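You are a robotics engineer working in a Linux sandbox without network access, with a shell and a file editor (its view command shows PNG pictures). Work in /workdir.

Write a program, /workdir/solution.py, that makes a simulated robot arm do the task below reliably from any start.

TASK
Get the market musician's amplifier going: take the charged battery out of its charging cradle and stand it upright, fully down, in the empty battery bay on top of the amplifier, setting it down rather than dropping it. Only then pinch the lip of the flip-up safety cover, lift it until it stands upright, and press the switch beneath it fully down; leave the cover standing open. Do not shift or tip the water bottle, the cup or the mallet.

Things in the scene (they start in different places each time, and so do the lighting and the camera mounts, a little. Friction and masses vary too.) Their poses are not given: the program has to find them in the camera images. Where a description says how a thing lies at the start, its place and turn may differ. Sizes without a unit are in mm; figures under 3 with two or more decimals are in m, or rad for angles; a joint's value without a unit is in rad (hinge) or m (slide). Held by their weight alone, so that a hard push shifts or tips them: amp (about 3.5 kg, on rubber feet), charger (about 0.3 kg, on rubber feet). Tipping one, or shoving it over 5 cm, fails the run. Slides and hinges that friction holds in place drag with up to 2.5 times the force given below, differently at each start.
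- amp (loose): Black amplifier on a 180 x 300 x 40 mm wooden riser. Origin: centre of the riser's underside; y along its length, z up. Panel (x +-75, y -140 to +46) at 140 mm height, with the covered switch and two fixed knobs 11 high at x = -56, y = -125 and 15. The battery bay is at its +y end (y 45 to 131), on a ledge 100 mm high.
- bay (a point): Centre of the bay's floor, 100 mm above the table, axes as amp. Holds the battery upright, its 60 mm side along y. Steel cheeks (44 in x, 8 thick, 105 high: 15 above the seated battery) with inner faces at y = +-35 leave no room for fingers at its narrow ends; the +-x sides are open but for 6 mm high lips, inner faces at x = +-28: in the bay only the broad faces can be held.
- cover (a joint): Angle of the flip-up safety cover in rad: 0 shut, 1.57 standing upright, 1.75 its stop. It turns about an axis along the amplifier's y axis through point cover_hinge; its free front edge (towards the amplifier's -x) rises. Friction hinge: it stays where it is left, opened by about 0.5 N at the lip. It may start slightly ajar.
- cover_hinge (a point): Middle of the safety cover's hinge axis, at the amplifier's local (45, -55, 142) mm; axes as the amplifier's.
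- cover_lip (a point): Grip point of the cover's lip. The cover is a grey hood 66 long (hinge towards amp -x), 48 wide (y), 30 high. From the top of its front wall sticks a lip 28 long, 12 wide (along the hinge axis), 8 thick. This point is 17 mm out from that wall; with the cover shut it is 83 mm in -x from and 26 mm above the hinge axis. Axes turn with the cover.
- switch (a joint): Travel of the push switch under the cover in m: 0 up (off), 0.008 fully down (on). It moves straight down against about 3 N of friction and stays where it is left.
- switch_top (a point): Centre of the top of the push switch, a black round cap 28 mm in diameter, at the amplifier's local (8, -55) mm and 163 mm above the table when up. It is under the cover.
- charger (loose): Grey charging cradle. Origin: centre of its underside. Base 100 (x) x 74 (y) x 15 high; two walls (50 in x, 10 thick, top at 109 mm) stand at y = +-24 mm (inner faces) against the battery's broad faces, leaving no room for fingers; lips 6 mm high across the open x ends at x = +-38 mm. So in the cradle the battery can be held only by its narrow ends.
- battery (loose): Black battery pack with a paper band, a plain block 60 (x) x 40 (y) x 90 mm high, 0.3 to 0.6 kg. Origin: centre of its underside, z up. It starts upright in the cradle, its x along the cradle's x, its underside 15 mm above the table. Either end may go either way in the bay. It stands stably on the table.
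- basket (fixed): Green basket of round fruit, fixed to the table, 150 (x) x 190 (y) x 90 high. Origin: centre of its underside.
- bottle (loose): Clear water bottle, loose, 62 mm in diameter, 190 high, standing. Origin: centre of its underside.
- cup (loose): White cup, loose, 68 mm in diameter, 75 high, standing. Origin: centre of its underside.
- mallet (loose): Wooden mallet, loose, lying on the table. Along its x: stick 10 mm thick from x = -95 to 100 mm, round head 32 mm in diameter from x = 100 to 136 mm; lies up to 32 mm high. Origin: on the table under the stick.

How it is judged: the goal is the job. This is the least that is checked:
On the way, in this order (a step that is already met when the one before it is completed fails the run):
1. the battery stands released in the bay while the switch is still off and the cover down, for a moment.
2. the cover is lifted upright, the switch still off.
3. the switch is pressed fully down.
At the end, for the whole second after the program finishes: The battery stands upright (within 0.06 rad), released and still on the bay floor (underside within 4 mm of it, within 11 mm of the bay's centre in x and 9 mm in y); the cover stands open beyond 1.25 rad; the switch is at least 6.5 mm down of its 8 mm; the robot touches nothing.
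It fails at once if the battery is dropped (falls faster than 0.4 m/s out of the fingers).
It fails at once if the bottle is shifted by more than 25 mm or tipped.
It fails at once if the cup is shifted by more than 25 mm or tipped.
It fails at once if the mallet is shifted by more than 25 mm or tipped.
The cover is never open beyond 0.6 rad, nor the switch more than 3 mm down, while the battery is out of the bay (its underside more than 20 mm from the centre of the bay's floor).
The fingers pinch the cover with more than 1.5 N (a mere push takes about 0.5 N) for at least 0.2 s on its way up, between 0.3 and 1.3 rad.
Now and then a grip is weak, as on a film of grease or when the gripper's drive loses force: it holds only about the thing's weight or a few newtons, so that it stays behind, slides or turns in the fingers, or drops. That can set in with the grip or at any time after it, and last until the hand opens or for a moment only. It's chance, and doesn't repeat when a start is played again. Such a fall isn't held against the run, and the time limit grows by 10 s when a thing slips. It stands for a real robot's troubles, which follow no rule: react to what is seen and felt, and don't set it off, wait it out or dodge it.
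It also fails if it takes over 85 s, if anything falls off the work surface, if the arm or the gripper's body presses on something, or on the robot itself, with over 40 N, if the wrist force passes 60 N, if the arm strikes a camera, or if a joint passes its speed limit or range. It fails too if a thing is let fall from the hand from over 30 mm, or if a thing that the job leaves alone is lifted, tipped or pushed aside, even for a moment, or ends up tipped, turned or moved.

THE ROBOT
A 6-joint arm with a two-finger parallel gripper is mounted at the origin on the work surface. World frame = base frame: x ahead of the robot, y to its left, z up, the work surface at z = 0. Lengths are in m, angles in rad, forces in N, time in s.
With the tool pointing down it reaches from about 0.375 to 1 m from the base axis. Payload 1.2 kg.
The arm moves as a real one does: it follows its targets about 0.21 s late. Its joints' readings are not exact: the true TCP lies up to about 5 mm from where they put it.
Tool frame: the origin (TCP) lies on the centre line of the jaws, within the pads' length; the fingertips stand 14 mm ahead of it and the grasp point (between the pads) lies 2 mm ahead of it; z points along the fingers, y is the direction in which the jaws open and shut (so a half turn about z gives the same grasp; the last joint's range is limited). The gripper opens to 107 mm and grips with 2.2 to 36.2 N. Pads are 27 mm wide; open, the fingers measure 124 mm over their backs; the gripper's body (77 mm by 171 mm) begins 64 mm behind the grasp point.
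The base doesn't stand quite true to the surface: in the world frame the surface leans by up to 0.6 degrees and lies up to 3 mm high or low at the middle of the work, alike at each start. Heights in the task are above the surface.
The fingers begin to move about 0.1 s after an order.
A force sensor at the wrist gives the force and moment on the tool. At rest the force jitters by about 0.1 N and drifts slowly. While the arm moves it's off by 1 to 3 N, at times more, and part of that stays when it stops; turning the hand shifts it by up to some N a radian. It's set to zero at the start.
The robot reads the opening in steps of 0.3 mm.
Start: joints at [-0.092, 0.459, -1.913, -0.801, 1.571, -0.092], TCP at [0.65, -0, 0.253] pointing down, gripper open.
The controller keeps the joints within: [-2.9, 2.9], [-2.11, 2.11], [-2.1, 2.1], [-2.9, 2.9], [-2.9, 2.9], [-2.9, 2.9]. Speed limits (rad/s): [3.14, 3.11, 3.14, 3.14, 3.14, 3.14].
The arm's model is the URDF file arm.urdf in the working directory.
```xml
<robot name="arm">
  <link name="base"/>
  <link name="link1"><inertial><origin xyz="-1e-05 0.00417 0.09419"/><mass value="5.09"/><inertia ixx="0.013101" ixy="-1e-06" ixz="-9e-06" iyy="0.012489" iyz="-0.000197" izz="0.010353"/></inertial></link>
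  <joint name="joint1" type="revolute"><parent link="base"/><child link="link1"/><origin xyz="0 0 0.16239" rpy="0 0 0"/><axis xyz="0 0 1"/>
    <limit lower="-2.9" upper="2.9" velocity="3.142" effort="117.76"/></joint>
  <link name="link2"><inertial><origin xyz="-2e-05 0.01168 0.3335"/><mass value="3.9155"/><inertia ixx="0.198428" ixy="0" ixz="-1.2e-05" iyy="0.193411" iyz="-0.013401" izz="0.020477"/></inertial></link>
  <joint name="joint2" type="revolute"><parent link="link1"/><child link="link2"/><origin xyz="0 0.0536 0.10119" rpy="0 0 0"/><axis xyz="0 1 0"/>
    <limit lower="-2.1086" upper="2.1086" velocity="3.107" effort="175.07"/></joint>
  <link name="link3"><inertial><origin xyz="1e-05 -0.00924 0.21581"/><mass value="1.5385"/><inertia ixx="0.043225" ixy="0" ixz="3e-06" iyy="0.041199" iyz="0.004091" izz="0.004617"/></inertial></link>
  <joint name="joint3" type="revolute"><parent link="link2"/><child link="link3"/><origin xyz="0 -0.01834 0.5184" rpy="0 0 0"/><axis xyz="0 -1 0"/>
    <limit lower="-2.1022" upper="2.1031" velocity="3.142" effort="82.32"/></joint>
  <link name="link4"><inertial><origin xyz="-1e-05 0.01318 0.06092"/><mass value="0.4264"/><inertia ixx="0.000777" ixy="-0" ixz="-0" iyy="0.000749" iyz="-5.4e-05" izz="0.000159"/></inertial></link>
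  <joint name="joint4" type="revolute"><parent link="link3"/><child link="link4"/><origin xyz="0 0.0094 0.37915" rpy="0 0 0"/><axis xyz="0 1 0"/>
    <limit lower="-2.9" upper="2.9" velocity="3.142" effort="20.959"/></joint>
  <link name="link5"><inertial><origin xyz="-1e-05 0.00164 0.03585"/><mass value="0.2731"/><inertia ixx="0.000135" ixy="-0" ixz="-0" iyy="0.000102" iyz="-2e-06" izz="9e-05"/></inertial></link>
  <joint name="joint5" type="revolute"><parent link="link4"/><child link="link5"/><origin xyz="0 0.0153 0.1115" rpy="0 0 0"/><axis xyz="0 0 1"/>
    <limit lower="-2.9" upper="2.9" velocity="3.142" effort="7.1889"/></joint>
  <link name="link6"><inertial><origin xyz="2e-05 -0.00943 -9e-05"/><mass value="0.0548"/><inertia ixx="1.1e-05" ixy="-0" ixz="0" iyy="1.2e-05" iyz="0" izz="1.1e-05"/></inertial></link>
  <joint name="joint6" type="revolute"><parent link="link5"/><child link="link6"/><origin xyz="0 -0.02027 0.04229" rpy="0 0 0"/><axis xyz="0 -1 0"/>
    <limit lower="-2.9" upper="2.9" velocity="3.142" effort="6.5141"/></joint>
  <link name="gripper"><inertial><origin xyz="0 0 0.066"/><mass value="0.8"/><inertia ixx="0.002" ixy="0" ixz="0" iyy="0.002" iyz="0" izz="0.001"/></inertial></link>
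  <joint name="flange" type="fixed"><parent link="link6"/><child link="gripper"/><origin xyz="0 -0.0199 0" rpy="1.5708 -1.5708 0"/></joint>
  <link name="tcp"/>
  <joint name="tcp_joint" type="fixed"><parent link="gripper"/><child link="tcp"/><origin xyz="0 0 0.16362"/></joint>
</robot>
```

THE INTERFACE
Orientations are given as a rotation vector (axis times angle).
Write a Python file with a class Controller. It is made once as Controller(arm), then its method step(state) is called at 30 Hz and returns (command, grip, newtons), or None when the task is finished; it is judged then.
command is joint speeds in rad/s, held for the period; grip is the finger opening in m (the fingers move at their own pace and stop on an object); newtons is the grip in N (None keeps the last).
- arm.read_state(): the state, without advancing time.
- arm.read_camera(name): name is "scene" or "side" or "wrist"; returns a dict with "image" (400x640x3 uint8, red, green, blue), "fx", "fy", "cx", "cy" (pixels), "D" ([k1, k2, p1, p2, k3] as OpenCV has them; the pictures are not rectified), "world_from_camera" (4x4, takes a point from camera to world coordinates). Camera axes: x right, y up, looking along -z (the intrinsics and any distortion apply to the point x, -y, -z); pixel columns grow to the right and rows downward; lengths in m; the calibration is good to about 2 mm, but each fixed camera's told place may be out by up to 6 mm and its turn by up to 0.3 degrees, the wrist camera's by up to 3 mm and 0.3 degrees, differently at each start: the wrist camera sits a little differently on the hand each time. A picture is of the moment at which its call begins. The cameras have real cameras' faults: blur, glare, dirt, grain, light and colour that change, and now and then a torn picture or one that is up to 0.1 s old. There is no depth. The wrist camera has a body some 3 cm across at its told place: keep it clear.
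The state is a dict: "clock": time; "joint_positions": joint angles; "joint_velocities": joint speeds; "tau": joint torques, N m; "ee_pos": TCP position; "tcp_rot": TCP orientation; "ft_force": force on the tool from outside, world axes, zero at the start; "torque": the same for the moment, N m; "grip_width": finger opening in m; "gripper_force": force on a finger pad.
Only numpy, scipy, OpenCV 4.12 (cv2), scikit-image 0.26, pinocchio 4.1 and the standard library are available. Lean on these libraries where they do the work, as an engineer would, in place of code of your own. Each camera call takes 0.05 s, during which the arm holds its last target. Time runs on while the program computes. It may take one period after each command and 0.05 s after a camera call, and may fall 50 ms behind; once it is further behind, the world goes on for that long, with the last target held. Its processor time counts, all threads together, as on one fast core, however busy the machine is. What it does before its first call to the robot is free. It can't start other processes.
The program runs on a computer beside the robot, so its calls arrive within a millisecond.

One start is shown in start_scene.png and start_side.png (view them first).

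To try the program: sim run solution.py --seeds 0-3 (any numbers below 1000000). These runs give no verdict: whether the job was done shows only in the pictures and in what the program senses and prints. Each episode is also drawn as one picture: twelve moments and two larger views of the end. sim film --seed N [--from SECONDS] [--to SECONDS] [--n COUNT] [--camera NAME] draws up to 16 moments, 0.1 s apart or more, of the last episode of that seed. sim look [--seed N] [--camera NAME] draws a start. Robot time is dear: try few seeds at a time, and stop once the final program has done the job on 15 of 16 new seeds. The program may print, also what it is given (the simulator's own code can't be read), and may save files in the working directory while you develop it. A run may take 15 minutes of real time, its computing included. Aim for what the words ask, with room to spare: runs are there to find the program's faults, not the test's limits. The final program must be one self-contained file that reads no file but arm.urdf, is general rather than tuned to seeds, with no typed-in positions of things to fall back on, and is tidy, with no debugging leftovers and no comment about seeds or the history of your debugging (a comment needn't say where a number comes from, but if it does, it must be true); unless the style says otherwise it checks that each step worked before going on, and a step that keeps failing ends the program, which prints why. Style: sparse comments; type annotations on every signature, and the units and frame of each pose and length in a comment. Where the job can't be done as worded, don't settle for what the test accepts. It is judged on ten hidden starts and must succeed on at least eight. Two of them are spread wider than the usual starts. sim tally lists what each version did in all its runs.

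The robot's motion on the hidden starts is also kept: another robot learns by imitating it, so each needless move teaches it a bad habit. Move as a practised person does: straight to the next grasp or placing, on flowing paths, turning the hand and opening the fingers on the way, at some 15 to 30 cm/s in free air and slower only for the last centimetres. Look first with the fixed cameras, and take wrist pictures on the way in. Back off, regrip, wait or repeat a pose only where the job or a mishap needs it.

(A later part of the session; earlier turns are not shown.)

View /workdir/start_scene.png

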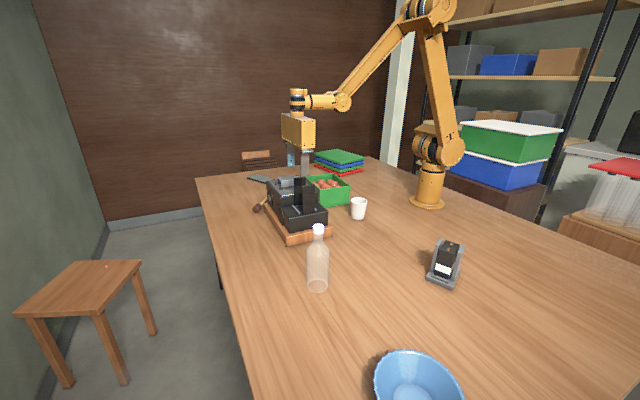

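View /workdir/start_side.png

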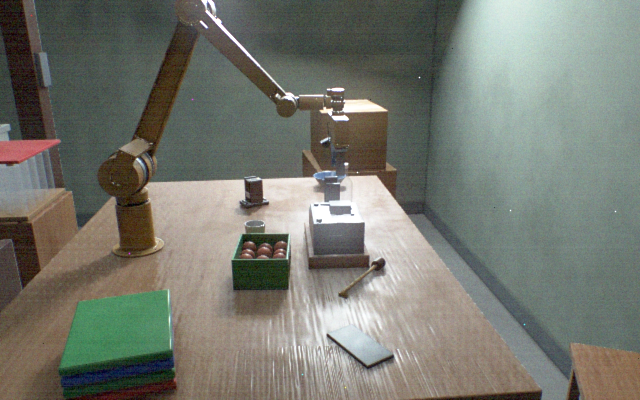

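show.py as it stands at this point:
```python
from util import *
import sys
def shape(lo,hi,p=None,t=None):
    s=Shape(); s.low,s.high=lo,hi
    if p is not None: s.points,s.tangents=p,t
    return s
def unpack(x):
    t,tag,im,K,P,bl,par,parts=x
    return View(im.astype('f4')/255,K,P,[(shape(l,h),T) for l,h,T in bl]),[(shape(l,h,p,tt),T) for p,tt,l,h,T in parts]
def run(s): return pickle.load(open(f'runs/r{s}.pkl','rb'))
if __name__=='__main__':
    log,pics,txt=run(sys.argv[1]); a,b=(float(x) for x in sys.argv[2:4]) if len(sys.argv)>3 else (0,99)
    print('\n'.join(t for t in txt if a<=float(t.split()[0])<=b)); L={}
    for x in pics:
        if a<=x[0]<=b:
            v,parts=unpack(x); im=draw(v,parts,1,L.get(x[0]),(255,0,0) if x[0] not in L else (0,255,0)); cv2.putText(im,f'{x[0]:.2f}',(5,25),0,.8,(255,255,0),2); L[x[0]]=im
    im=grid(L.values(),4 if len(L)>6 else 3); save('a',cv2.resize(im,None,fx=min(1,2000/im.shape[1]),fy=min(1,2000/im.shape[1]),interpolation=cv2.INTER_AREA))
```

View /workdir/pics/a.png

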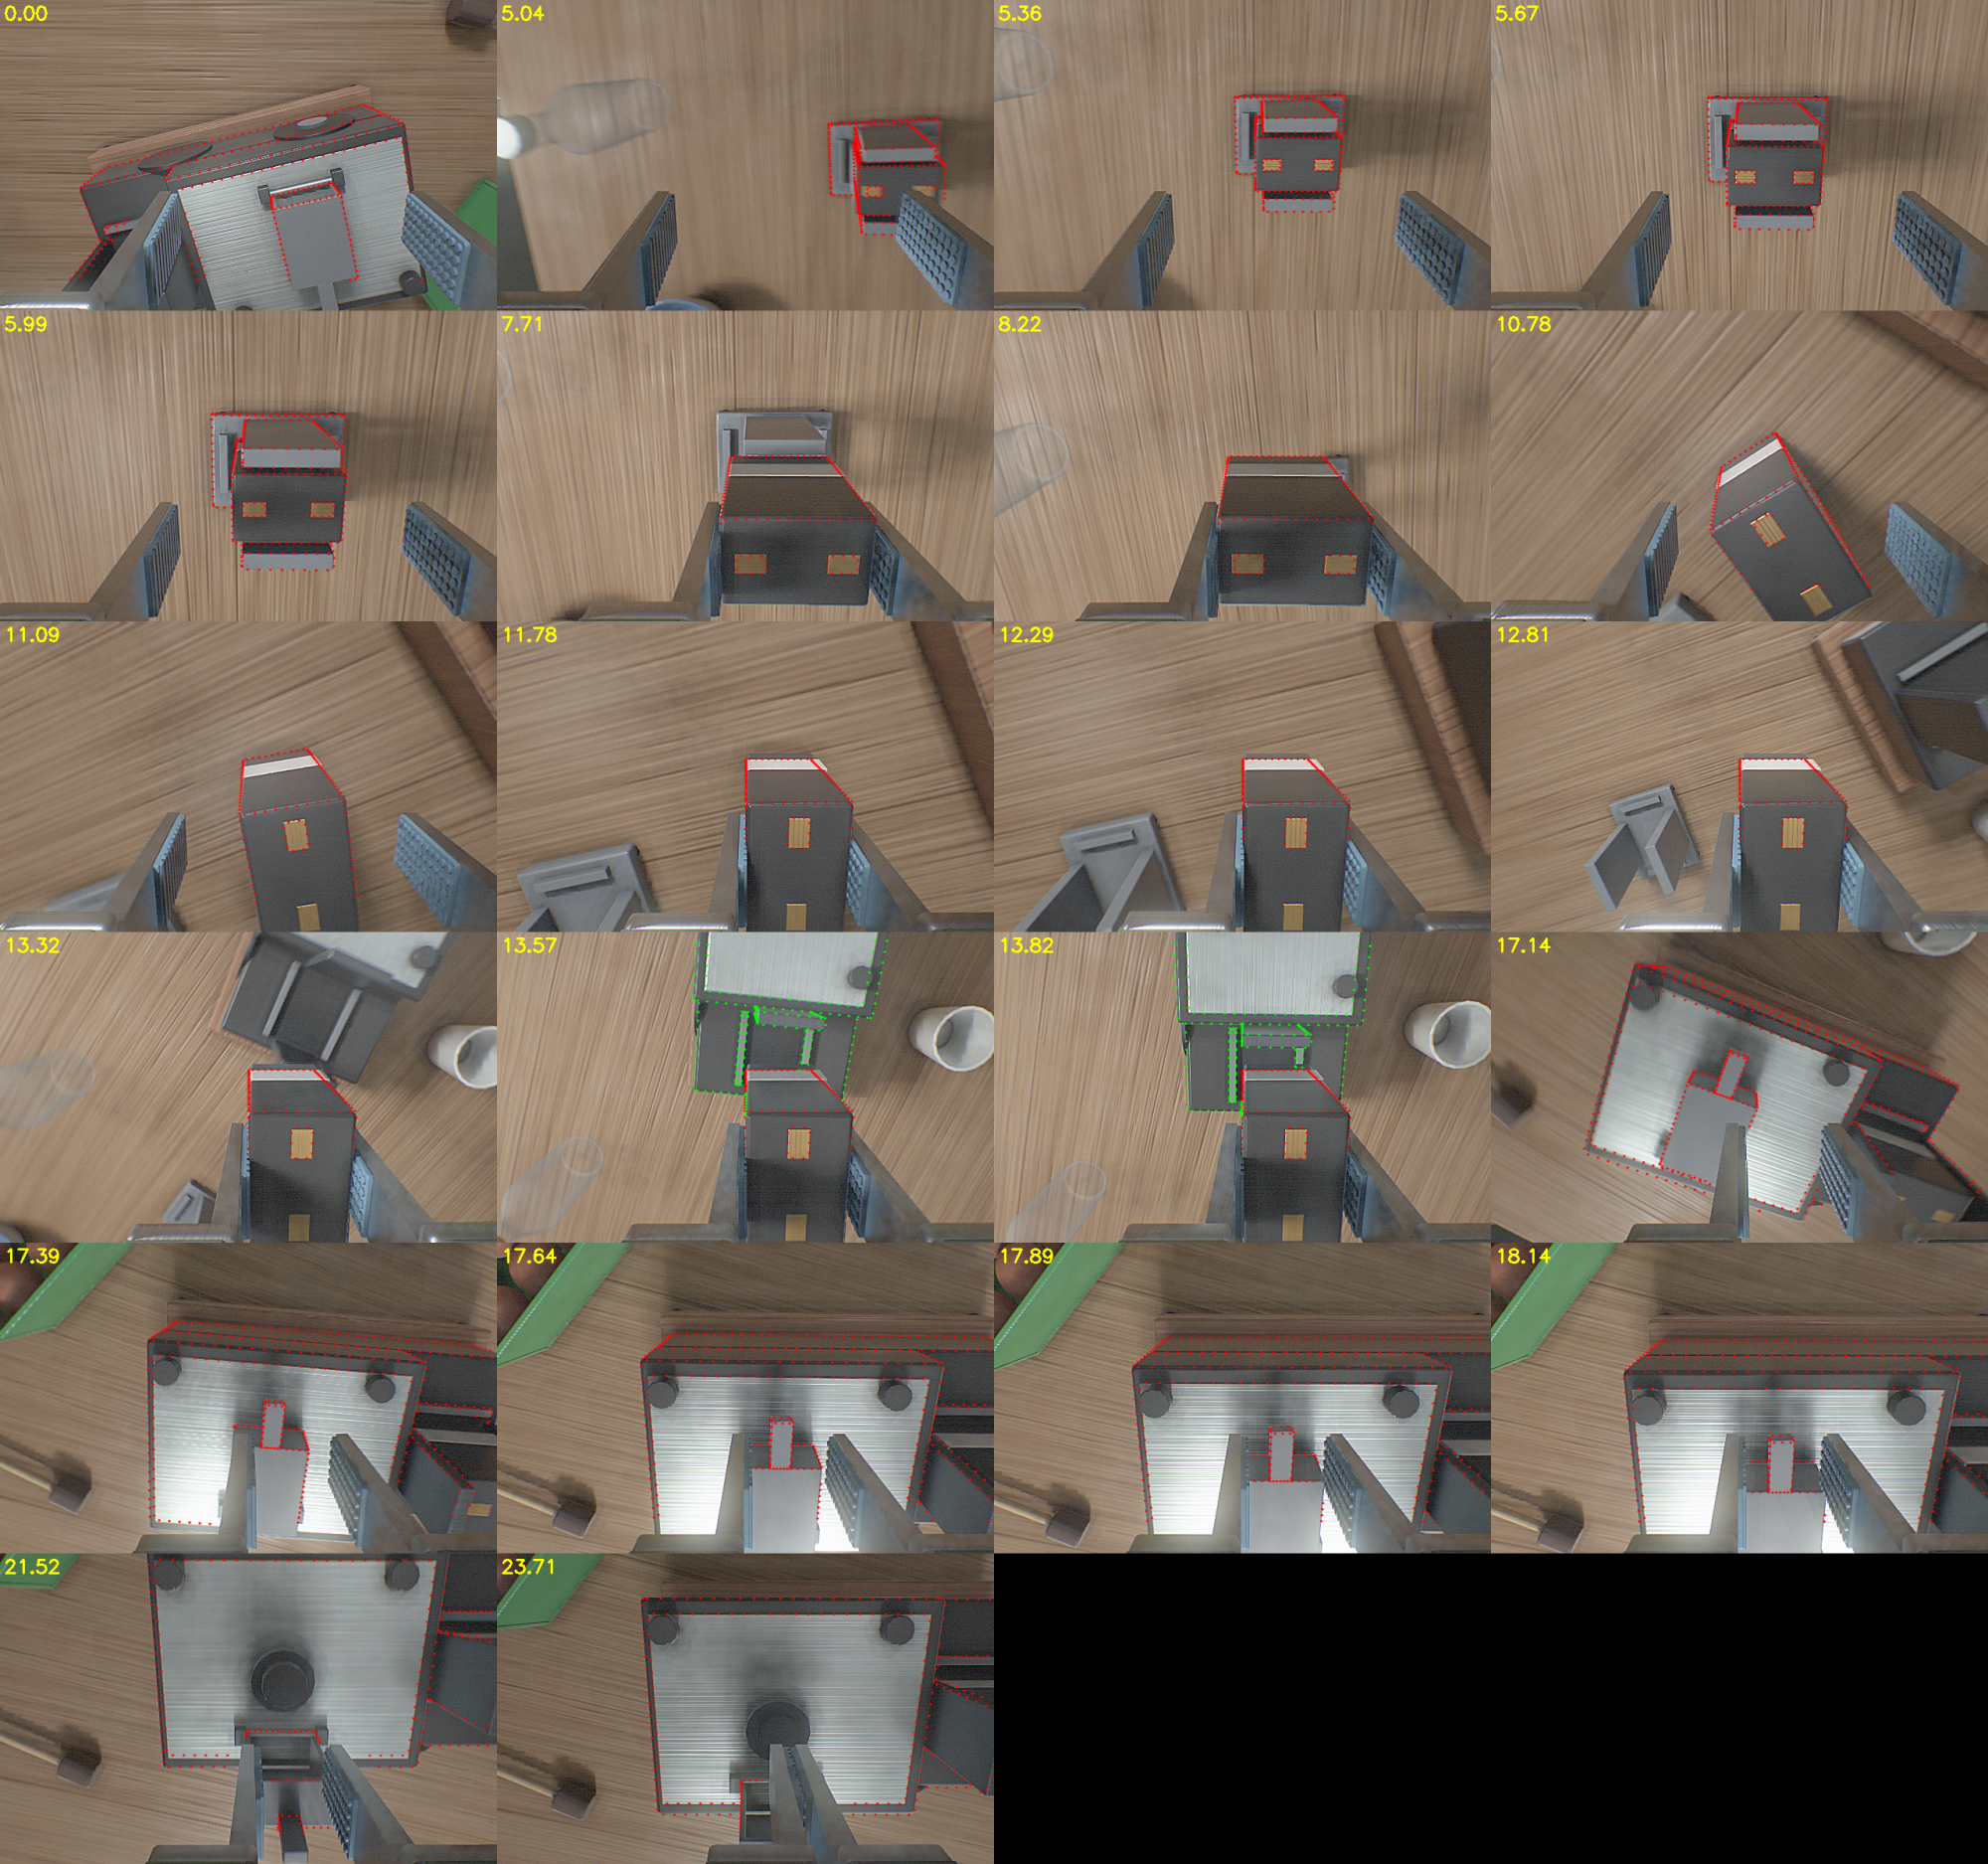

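View /workdir/pics/film_45_2.png

```bash
cd /workdir; cat > lg.py <<'E'
from show import *
log,_,_=run(sys.argv[1]); a,b,k=float(sys.argv[2]),float(sys.argv[3]),int(sys.argv[4])
for r in log[(log[:,0]>=a)&(log[:,0]<=b)][::k]: print(f'{r[0]:.2f}',(r[1:4]*1e3).round(1),((r[4:7]-r[1:4])*1e3).round(1),'F',r[7:10].round(1),'w %.1f %.1f'%(r[13]*1e3,r[14]))
E
python lg.py 2 8.2 9.1 2; echo; python lg.py 2 19.7 20.6 2; echo;  python lg.py 2 23 28 4; python - <<'E'
from show import *
log,pics,_=run(1)
for x in pics:
    if abs(x[0]-8.22)<.05:
        v,parts=unpack(x); T=parts[0][1]; e=apply(np.linalg.inv(T),v.eye); sg=np.sign(e[1])
        z=np.arange(-10,95,2.); px=v.project(apply(T,np.c_[0*z,sg*20+0*z,z]*MM)); print([(int(a),int(255*v.image[int(round(p[1])),int(p[0]),1])) for a,p in zip(z,px)])
E
```

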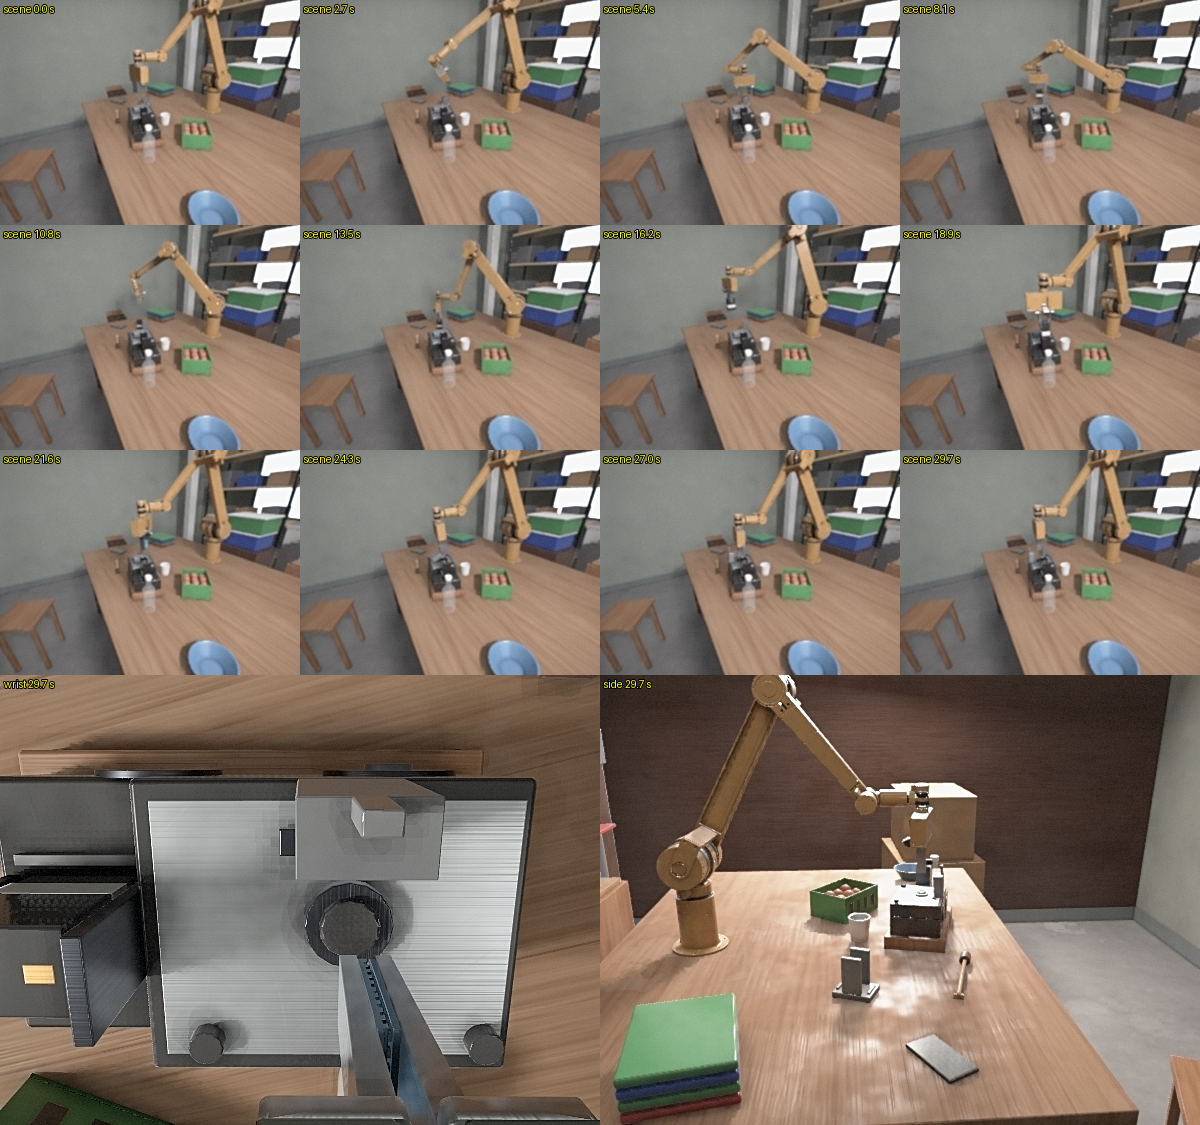

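```text
8.20 [ 445.7 -459.7  110.1] [ -0.7  -0.4 -28.5] F [ 0.1  0.4 -3.4] w 59.8 35.9
8.27 [ 445.6 -459.9  101.2] [ -0.6  -0.1 -24.5] F [-0.6  0.9 -4.2] w 59.8 35.9
8.33 [ 445.6 -460.    93.5] [ -0.6   0.  -20.1] F [ 0.2  0.9 -3.4] w 59.8 35.9
8.40 [ 445.5 -460.1   86.9] [ -0.5   0.1 -15.4] F [ 0.6  0.9 -3.8] w 59.8 35.9
8.47 [ 445.4 -460.1   81.5] [ -0.4   0.1 -11.5] F [ 1.1 -0.  -3.8] w 59.8 35.9
8.53 [ 445.3 -460.2   77.5] [-0.3  0.1 -8.9] F [ 0.6  1.1 -3.6] w 59.8 35.9
8.60 [ 445.3 -460.2   74.5] [-0.3  0.2 -7.4] F [ 0.4  0.7 -4.3] w 59.8 35.9
8.67 [ 445.3 -460.3   72.3] [-0.3  0.2 -6.7] F [ 0.3  0.9 -3.5] w 59.8 35.9
8.73 [ 445.3 -460.3   70.9] [-0. -0.  0.] F [0.5 0.1 5.2] w 59.8 35.9
8.80 [ 445.3 -460.4   70.9] [-0.  0. -0.] F [-0.5  1.4  8.5] w 59.8 35.9
8.87 [ 445.4 -460.5   70.5] [-0.1  0.2  0.4] F [-0.2  0.8 -0.8] w 62.1 0.0
8.93 [ 445.5 -460.6   70.3] [-0.2  0.3  0.5] F [ 0.2  0.9 -0.1] w 72.9 0.0
9.00 [ 445.5 -460.6   70.3] [-0.2  0.3  1.7] F [ 0.2  0.8 -0.1] w 86.0 0.0
9.07 [ 445.5 -460.6   70.3] [-0.1  0.2  7.5] F [ 0.2  0.6 -0.2] w 96.5 0.0

19.72 [681.8 143.5 183.5] [ -0.3  -0.  -12.1] F [-1.8 -1.5 -3.6] w 39.9 36.0
19.78 [681.7 143.5 179. ] [-0.2 -0.  -9.1] F [-1.5 -0.8 -3.5] w 39.9 36.0
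19.85 [681.7 143.5 175.8] [-0.2 -0.  -7.4] F [-2.1 -1.  -3.9] w 39.9 36.0
19.92 [681.8 143.5 173.6] [-0.3 -0.  -6.7] F [-2.  -0.1 -4. ] w 39.9 36.0
19.98 [681.9 143.5 171.8] [-0.4 -0.  -6.4] F [-1.5 -0.6 -3.8] w 39.9 36.0
20.05 [682.  143.5 170.2] [-0.5 -0.  -6.2] F [-1.7 -0.5 -3.4] w 39.9 36.0
20.12 [682.1 143.5 168.8] [ 0. -0.  0.] F [-5.1 -2.5  5.9] w 39.9 36.0
20.18 [682.9 143.7 168.8] [-0.9 -0.2 -0. ] F [-5.5 -0.8  8.3] w 39.9 36.0
20.25 [682.8 143.7 168.6] [-0.8 -0.2  0.2] F [-1.9 -0.7 -1.2] w 42.2 0.0
20.32 [682.8 143.6 168.6] [-0.7 -0.2  1.1] F [-1.7 -0.5  0.1] w 53.0 0.0
20.38 [682.5 143.6 168.4] [-0.4 -0.1  5.9] F [-1.7 -0.6 -0.3] w 59.8 0.0
20.45 [682.2 143.5 168.4] [ 0.1 -0.  14.1] F [-1.7 -0.6 -0.3] w 61.5 0.0
20.52 [682.  143.5 170. ] [ 0.5  0.  24.4] F [-2.1 -0.5 -1.3] w 61.8 0.0
20.58 [682.  143.5 174.3] [ 0.4 -0.1 34.9] F [-1.5 -0.3 -2. ] w 62.1 0.0

23.00 [609.3  14.6 184.5] [-0.9  0.3 -6.1] F [-0.8 -0.7  0.2] w 36.0 0.0
23.13 [608.9  14.7 180.9] [-0.5  0.3 -2.6] F [-0.6 -0.7  0.5] w 36.0 0.0
23.27 [608.7  14.7 179.2] [-0.4  0.2 -1. ] F [-0.  -0.4  0.1] w 36.0 0.0
23.40 [608.8  14.7 178.9] [-0.4  0.2 -0.6] F [-0.2 -0.1  0.2] w 16.7 0.0
23.53 [608.7  14.7 178.8] [-0.   0.2  0.3] F [-0.7 -1.   1.1] w 12.1 5.0
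23.67 [608.7  14.7 178.8] [ 3.  -0.5  6.4] F [-0.6 -0.9  1. ] w 12.1 5.0
23.80 [609.3  14.6 180.2] [ 8.7 -1.9 15.9] F [-1.5 -1.9 -0.9] w 12.1 5.0
23.93 [613.1  13.7 187.7] [12.8 -3.  18.7] F [-5.9 -2.7 -0.9] w 12.1 5.0
24.07 [620.4  12.  198.8] [14.8 -3.6 16.8] F [-4.2 -2.9 -0.6] w 12.1 5.0
24.20 [629.1   9.8 208.9] [16.6 -4.1 14.3] F [-4.1 -3.3  1.9] w 12.1 5.0
24.33 [639.    7.4 217.8] [18.2 -4.6 11.4] F [-3.2 -3.3  0.1] w 12.1 5.0
24.47 [649.9   4.7 225.6] [19.5 -5.   7.8] F [-3.4 -3.4  2.5] w 12.1 5.0
24.60 [661.6   1.8 231.2] [20.5 -5.4  4.5] F [-3.8 -2.8  4.2] w 11.8 5.0
24.73 [674.   -1.3 234.9] [20.9 -5.6  1.2] F [-3.6 -3.5  4.2] w 11.8 5.0
24.87 [686.9  -4.5 236.9] [20.7 -5.6 -2.4] F [-2.6 -2.5  5.6] w 11.8 5.0
25.00 [699.8  -7.8 237.1] [17.1 -4.8 -4.9] F [-1.5 -1.1  5.2] w 12.1 5.0
25.13 [711.3 -10.7 235.7] [ 8.8 -2.7 -4.4] F [-0.6 -2.1  5.6] w 12.1 5.0
25.27 [718.3 -12.5 234.1] [ 1.7 -0.9 -2.8] F [-0.1 -2.4  5. ] w 12.1 5.0
25.40 [720.9 -13.2 233.4] [-0.9 -0.3 -2.1] F [-0.5 -2.   4.7] w 12.1 5.0
25.53 [720.4 -12.9 231.3] [-1.3 -0.2  0.7] F [-0.4 -0.6  0.3] w 27.1 0.0
25.67 [720.  -13.  230.9] [-9.5  2.4  2.4] F [ 0.2 -0.5  0.3] w 29.8 0.0
25.80 [715.4 -12.3 231.2] [-21.8   6.1   2.7] F [-0.1 -0.4 -0. ] w 30.1 0.0
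25.93 [704.2  -9.2 232.7] [-28.5   7.5  -0.2] F [ 0.3 -0.8 -0.5] w 30.1 0.0
26.07 [688.9  -5.  233.2] [-27.9   6.9  -8.3] F [-0.7 -0.5  0.8] w 30.1 0.0
26.25 [668.7   0.1 227.8] [-15.    3.5 -17. ] F [-1.2 -0.8  0. ] w 30.1 0.0
26.38 [660.1   2.2 220.1] [ -8.    1.9 -18.3] F [-0.5 -0.4 -0.2] w 17.0 0.0
26.52 [655.2   3.4 210.5] [ -3.1   0.8 -14.5] F [-0.1 -0.4 -0.1] w 1.3 0.0
26.65 [653.5   3.8 202.2] [ -1.4   0.3 -16.5] F [-0.1 -0.5  0.3] w 0.3 0.0
26.78 [653.    3.9 193.4] [ -1.    0.1 -15.4] F [ 0.  -0.7  1.1] w 0.3 0.0
26.92 [652.4   4.  184.1] [-0.4  0.1 -9.2] F [-0.8 -0.4 -0.5] w 0.3 0.0
27.05 [652.3   4.  178.3] [-0.3  0.1 -6.3] F [-0.1 -0.3 -0.4] w 0.3 0.0
27.18 [652.5   4.  175.3] [-0.4  0.1 -6.3] F [-4.2 -0.3  6. ] w 0.3 3.1
27.32 [652.4   4.  172.8] [-0.4  0.1 -6.7] F [-4.6 -0.2  6.1] w 0.3 3.1
27.45 [652.4   4.  169.7] [-0.4  0.1 -6.5] F [-5.2 -0.7  6. ] w 0.3 3.1
27.58 [652.7   3.9 167.9] [-0.   0.   1.9] F [-18.5  -0.   26.4] w 0.7 13.4
27.72 [652.4   4.  168.2] [ 0.4  0.  12.9] F [-3.9 -0.2  5.7] w 0.3 2.7
27.85 [652.1   4.  172.3] [ 0.6  0.1 28.2] F [-1. -1. -1.] w 0.3 0.0
27.98 [652.8   4.  187.1] [-0.4  0.2 30.6] F [ 0.6 -0.3 -0.3] w 0.3 0.0
[(-10, 164), (-8, 162), (-6, 165), (-4, 167), (-2, 166), (0, 153), (2, 114), (4, 106), (6, 103), (8, 122), (10, 117), (12, 116), (14, 103), (16, 92), (18, 140), (20, 147), (22, 151), (24, 143), (26, 145), (28, 147), (30, 150), (32, 151), (34, 144), (36, 144), (38, 238), (40, 77), (42, 96), (44, 102), (46, 109), (48, 122), (50, 97), (52, 112), (54, 105), (56, 104), (58, 113), (60, 105), (62, 101), (64, 94), (66, 122), (68, 107), (70, 105), (72, 106), (74, 84), (76, 95), (78, 109), (80, 102), (82, 105), (84, 97), (86, 96), (88, 116), (90, 100), (92, 117), (94, 99)]
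```

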